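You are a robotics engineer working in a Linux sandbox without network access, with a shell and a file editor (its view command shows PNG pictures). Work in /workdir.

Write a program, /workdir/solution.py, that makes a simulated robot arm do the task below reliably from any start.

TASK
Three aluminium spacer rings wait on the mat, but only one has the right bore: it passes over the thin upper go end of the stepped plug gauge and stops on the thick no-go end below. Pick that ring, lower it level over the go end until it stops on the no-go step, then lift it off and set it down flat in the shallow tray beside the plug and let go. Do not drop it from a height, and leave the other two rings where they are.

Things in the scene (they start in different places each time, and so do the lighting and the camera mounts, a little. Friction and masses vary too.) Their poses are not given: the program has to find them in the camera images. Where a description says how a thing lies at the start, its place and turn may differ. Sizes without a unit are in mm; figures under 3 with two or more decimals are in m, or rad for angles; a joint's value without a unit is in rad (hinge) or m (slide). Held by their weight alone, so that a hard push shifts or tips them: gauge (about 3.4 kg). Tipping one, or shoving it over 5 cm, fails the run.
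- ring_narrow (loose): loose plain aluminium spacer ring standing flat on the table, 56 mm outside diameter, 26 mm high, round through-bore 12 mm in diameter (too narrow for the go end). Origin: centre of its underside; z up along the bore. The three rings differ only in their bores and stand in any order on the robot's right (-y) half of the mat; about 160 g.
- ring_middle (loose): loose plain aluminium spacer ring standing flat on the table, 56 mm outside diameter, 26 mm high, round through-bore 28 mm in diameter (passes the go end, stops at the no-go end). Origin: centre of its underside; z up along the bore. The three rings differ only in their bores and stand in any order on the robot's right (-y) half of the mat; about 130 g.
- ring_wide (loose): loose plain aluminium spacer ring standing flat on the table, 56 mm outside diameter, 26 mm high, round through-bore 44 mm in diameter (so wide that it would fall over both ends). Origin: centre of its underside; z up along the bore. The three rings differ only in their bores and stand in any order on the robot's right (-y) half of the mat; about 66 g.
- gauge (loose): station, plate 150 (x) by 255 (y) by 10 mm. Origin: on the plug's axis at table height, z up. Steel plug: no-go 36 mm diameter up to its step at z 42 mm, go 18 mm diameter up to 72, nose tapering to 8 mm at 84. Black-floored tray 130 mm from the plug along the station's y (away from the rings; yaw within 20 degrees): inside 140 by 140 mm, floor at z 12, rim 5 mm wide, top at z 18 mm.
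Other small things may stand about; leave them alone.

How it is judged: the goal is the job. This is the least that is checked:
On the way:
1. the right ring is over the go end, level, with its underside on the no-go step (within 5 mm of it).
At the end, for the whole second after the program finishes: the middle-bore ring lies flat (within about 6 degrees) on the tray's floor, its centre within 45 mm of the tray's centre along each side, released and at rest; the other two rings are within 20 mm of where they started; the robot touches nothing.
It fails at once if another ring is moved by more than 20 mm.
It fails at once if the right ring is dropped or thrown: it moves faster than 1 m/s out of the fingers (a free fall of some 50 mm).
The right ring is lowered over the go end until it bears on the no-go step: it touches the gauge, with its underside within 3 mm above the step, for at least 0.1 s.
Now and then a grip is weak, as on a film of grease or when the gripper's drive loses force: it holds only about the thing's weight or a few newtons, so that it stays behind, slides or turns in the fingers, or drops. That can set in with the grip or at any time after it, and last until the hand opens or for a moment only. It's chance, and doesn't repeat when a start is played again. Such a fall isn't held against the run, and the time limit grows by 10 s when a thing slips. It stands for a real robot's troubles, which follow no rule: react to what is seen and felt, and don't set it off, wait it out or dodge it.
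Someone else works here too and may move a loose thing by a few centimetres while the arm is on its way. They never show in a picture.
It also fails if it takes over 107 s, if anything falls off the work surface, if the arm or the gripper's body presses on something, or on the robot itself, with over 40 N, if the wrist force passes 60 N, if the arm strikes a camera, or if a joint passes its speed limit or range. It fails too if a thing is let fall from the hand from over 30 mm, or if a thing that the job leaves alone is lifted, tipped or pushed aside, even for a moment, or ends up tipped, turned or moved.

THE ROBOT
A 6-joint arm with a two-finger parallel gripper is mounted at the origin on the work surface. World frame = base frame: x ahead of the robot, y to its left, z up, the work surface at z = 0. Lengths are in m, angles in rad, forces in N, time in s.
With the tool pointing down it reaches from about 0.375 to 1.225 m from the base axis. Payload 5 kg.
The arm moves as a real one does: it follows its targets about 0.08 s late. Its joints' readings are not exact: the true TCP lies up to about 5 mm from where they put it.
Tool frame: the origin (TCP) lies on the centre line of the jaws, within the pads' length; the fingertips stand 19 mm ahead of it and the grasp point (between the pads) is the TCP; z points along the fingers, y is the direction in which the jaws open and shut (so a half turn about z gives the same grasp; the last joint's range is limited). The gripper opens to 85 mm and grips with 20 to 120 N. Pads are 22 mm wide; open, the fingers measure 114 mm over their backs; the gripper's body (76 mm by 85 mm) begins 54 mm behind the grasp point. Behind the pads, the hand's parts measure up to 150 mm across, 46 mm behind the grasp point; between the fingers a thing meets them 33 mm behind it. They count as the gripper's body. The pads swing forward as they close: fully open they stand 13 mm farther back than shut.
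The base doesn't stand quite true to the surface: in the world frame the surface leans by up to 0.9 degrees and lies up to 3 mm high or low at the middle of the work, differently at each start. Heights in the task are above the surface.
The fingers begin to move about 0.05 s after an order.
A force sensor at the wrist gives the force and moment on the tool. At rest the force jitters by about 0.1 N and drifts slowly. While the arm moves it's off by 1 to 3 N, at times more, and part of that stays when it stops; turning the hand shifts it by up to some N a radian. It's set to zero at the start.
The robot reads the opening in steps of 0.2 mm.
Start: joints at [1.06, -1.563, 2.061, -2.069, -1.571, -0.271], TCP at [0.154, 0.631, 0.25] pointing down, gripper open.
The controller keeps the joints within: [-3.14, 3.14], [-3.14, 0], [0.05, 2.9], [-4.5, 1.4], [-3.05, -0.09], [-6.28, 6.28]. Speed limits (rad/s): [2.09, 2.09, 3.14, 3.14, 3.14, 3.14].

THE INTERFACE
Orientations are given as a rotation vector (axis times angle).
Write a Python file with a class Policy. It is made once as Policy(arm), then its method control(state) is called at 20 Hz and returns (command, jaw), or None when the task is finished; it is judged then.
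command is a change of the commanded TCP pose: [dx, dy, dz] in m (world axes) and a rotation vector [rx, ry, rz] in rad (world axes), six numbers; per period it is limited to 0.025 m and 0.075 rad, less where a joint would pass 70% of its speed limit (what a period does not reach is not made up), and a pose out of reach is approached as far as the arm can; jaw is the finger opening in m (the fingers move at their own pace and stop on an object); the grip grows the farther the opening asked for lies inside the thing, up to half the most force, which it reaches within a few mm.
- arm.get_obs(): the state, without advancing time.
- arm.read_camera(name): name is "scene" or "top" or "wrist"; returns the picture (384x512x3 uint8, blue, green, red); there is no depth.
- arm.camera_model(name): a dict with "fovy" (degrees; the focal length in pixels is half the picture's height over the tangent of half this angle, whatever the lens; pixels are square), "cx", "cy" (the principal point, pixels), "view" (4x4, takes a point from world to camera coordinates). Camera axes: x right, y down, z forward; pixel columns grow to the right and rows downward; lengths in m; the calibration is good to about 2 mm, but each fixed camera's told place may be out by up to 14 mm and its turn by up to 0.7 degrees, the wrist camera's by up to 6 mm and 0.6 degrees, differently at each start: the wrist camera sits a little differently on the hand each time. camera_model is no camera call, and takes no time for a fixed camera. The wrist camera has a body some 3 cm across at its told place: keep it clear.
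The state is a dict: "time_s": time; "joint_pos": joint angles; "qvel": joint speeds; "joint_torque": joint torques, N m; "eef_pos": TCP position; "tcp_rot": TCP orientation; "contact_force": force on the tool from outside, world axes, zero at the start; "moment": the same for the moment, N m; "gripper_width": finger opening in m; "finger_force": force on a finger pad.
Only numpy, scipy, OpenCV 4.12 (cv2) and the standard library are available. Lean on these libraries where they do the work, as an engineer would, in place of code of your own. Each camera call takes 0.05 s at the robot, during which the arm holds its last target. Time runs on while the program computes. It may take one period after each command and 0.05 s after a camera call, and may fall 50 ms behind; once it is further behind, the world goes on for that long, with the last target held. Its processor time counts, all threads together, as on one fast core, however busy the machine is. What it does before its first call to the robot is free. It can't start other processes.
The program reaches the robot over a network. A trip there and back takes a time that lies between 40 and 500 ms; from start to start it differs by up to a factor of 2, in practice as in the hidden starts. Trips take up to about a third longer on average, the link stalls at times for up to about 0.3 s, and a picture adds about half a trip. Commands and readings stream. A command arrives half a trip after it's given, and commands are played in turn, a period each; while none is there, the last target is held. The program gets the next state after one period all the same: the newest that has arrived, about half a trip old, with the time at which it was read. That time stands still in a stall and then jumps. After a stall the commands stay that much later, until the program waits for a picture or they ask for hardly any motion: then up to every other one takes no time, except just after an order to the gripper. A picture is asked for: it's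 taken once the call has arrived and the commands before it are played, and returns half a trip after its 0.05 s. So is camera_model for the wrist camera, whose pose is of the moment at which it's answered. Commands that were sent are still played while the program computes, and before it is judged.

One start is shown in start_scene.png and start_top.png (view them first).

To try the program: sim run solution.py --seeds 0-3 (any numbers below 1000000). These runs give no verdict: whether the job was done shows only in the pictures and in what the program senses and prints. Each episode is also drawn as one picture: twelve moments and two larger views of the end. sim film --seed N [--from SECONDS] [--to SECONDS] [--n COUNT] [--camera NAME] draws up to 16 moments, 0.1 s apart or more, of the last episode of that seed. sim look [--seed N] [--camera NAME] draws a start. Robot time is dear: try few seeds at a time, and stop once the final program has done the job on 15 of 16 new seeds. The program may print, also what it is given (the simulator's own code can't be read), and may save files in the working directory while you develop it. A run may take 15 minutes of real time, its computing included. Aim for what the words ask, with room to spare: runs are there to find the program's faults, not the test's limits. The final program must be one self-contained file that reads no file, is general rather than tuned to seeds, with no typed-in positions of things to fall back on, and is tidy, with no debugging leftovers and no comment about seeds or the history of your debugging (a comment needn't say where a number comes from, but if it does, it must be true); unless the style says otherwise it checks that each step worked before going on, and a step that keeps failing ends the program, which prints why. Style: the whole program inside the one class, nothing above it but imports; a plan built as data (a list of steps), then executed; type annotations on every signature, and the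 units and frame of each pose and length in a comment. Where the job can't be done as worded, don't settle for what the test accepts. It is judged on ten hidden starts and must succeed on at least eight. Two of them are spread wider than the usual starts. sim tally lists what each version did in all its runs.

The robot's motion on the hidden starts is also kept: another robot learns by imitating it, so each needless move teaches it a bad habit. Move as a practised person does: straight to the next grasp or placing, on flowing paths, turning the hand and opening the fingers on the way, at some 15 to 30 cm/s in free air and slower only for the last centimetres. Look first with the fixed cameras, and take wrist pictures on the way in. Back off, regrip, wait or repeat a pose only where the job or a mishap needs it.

View /workdir/start_scene.png

View /workdir/start_top.png

```bash
cd /workdir; ls -la; sim --help; sim run --help; sim look --help; sim film --help; nproc; python3 -V
```

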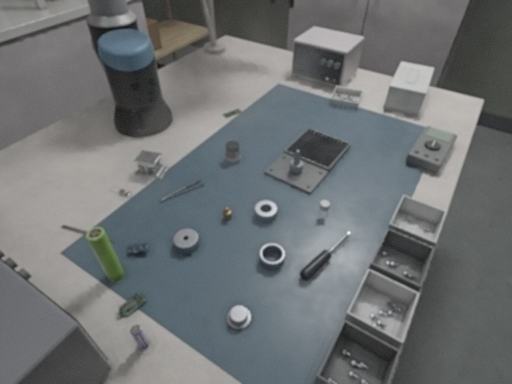

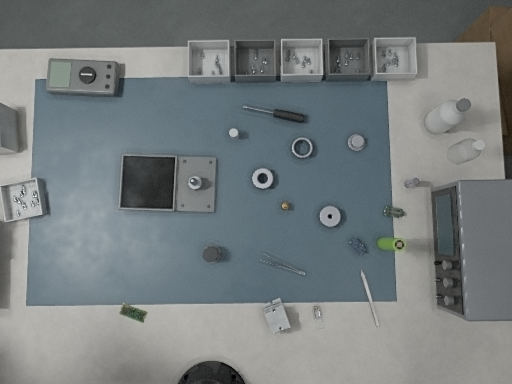

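```text
total 488
drwxr-xr-x  3 agent agent   4096 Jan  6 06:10 .
drwxr-xr-x 23 root  root    4096 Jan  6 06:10 ..
drwxr-xr-x  2 agent agent   4096 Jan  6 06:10 pics
-rw-r--r--  1 agent agent 247141 Jan  1  1970 start_scene.png
-rw-r--r--  1 agent agent 236310 Jan  1  1970 start_top.png
usage: sim [-h] {run,look,film,tally} ...

positional arguments:
  {run,look,film,tally}

options:
  -h, --help            show this help message and exit
usage: sim run [-h] [--seeds SEEDS] [--film] program

positional arguments:
  program

options:
  -h, --help     show this help message and exit
  --seeds SEEDS
  --film
usage: sim look [-h] [--seed SEED] [--camera CAMERA]

options:
  -h, --help       show this help message and exit
  --seed SEED
  --camera CAMERA
usage: sim film [-h] [--seed SEED] [--from START] [--to STOP] [--n N]
                [--camera CAMERA]

options:
  -h, --help       show this help message and exit
  --seed SEED
  --from START
  --to STOP
  --n N
  --camera CAMERA
4
Python 3.13.15
```

```bash
cd /workdir; for s in 1 2 3; do sim look --seed $s --camera top; done; sim look --seed 1 --camera wrist; sim look --seed 1; ls pics; sim tally
```

```text
picture: /workdir/pics/look_1.png
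picture: /workdir/pics/look_2.png
picture: /workdir/pics/look_3.png
picture: /workdir/pics/look_4.png
picture: /workdir/pics/look_5.png
look_1.png
look_2.png
look_3.png
look_4.png
look_5.png
no runs yet
```

View /workdir/pics/look_1.png

View /workdir/pics/look_2.png

View /workdir/pics/look_3.png

View /workdir/pics/look_4.png

View /workdir/pics/look_5.png

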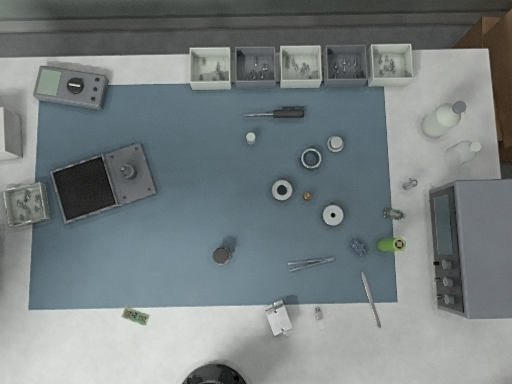

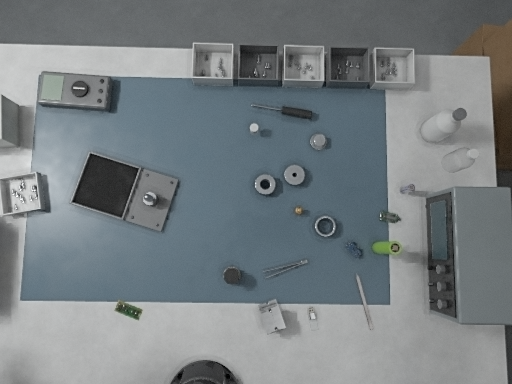

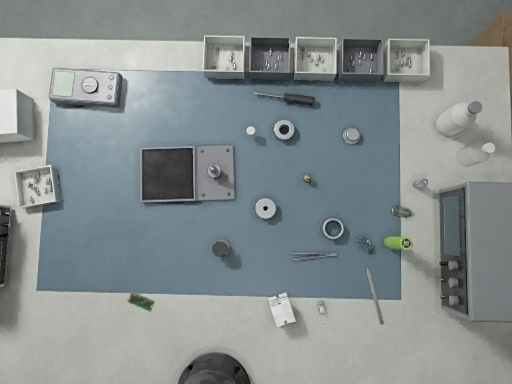

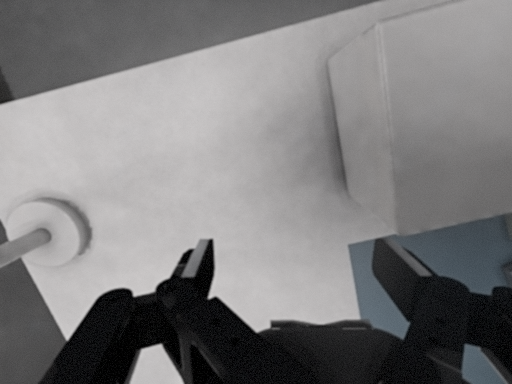

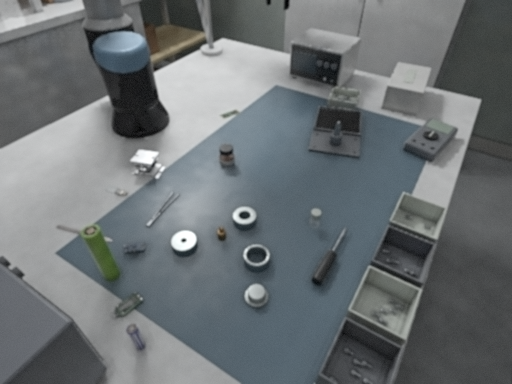

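```bash
cd /workdir; mkdir -p data; cat > probe0.py <<'E'
import numpy as np, cv2, pickle, time, os
class Policy:
    def __init__(s, arm):
        s.arm=arm; d={}
        print(arm.get_obs())
        for n in ['top','scene','wrist']:
            d[n]=(arm.read_camera(n),arm.camera_model(n)); print(n,d[n][1],arm.get_obs()['time_s'])
        d['obs']=arm.get_obs()
        k=len([f for f in os.listdir('data') if f.startswith('start')])
        pickle.dump(d,open(f'data/start{k}.pkl','wb'))
    def control(s,st):
        print(st['time_s'])
        return None
E
sim run probe0.py --seeds 0-1; ls data pics
```

```text
seed 0: ran (3.13 s)
  peaks (forces smoothed over 0.04 s; joint_speed as a share of its limit): {'wrist_N': 0.03, 'joint_speed': 0.0}
  printed:
    {'time_s': 0.0, 'joint_pos': array([ 1.05999507, -1.56330259,  2.06120968, -2.06879803, -1.57079885,
           -0.27101322]), 'qvel': array([ 2.14263235e-04, -1.75329844e-04, -1.48575613e-03, -9.01663569e-04,
           -1.06070909e-03,  2.85070138e-05]), 'joint_torque': array([ 4.49959203e-02, -4.30501303e+01, -4.11607232e+01, -4.09698588e+00,
           -3.52364912e-04,  3.97050672e-03]), 'eef_pos': array([0.15438991, 0.6314108 , 0.25034152]), 'tcp_rot': array([-2.47116760e+00, -1.93977350e+00, -1.38733273e-04]), 'contact_force': array([0., 0., 0.]), 'moment': array([-3.56565550e-05, -5.01699120e-04,  3.03483015e-04]), 'finger_force': 0.0, 'gripper_width': 0.08531000000000001}
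    top {'fovy': 47.45205930294612, 'cx': 258.6404574822733, 'cy': 189.32046820869166, 'view': array([[-0.01301919, -0.9998907 , -0.00700676, -0.12639864],
           [-0.99212797,  0.01379032, -0.1244665 ,  0.55080736],
           [ 0.12454952,  0.00533115, -0.99219907,  1.11442462],
           [ 0.        ,  0.        ,  0.        ,  1.        ]])} 0.3333
    scene {'fovy': 58.49088597472775, 'cx': 257.42084793274057, 'cy': 192.62415035910834, 'view': array([[ 0.83967533,  0.54306954,  0.00456247, -0.38024885],
           [ 0.38685963, -0.5922106 , -0.70684244, -0.24862617],
           [-0.38116266,  0.59528319, -0.70735631,  1.16717764],
           [ 0.        ,  0.        ,  0.        ,  1.        ]])} 0.875
    wrist {'fovy': 71.84030758068123, 'cx': 258.13472382297095, 'cy': 190.62816521984993, 'view': array([[ 9.71258573e-01, -2.38026745e-01, -2.28553476e-04,
             2.37296784e-02],
           [-2.28938160e-01, -9.34434911e-01,  2.72797941e-01,
             5.90113185e-01],
           [-6.51467741e-02, -2.64905014e-01, -9.62071323e-01,
             5.56186913e-01],
           [ 0.00000000e+00,  0.00000000e+00,  0.00000000e+00,
             1.00000000e+00]])} 1.65
    1.65
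seed 1: ran (3.03 s)
  peaks (forces smoothed over 0.04 s; joint_speed as a share of its limit): {'wrist_N': 0.03, 'joint_speed': 0.0}
  printed:
    {'time_s': 0.0, 'joint_pos': array([ 1.06000089, -1.56329698,  2.06120104, -2.06880424, -1.570797  ,
           -0.27099684]), 'qvel': array([ 1.12955508e-04,  6.02820266e-05, -9.25293888e-04,  1.34774123e-04,
            1.33687145e-03,  9.98979639e-04]), 'joint_torque': array([-6.78601233e-01, -4.20216203e+01, -4.14696682e+01, -4.12416878e+00,
           -2.15855977e-03,  8.96784256e-03]), 'eef_pos': array([0.15438911, 0.63141785, 0.25034412]), 'tcp_rot': array([-2.47117370e+00, -1.93975722e+00, -1.51004030e-04]), 'contact_force': array([0., 0., 0.]), 'moment': array([0.00581498, 0.00387643, 0.00219115]), 'finger_force': 0.0, 'gripper_width': 0.08531000000000001}
    top {'fovy': 47.45205930294612, 'cx': 258.6404574822733, 'cy': 189.32046820869166, 'view': array([[-0.01984296, -0.9997741 , -0.00761571, -0.09868955],
           [-0.99229978,  0.02062494, -0.12213011,  0.53741695],
           [ 0.12225959,  0.00513364, -0.99248488,  1.13087237],
           [ 0.        ,  0.        ,  0.        ,  1.        ]])} 0.325
    scene {'fovy': 58.49088597472775, 'cx': 257.42084793274057, 'cy': 192.62415035910834, 'view': array([[ 0.8464267 ,  0.53250363, -0.00131559, -0.39351949],
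           [ 0.35822091, -0.57122485, -0.73849845, -0.23798538],
           [-0.3940046 ,  0.62461353, -0.6742539 ,  1.15634569],
           [ 0.        ,  0.        ,  0.        ,  1.        ]])} 0.85
    wrist {'fovy': 71.84030758068123, 'cx': 258.13472382297095, 'cy': 190.62816521984993, 'view': array([[ 9.71258549e-01, -2.38026844e-01, -2.28428540e-04,
             2.37286823e-02],
           [-2.28938295e-01, -9.34434905e-01,  2.72797848e-01,
             5.90112406e-01],
           [-6.51466624e-02, -2.64904946e-01, -9.62071350e-01,
             5.56189882e-01],
           [ 0.00000000e+00,  0.00000000e+00,  0.00000000e+00,
             1.00000000e+00]])} 1.6
    1.6
2 run
data:
start0.pkl
start1.pkl

pics:
look_1.png
look_2.png
look_3.png
look_4.png
look_5.png
```

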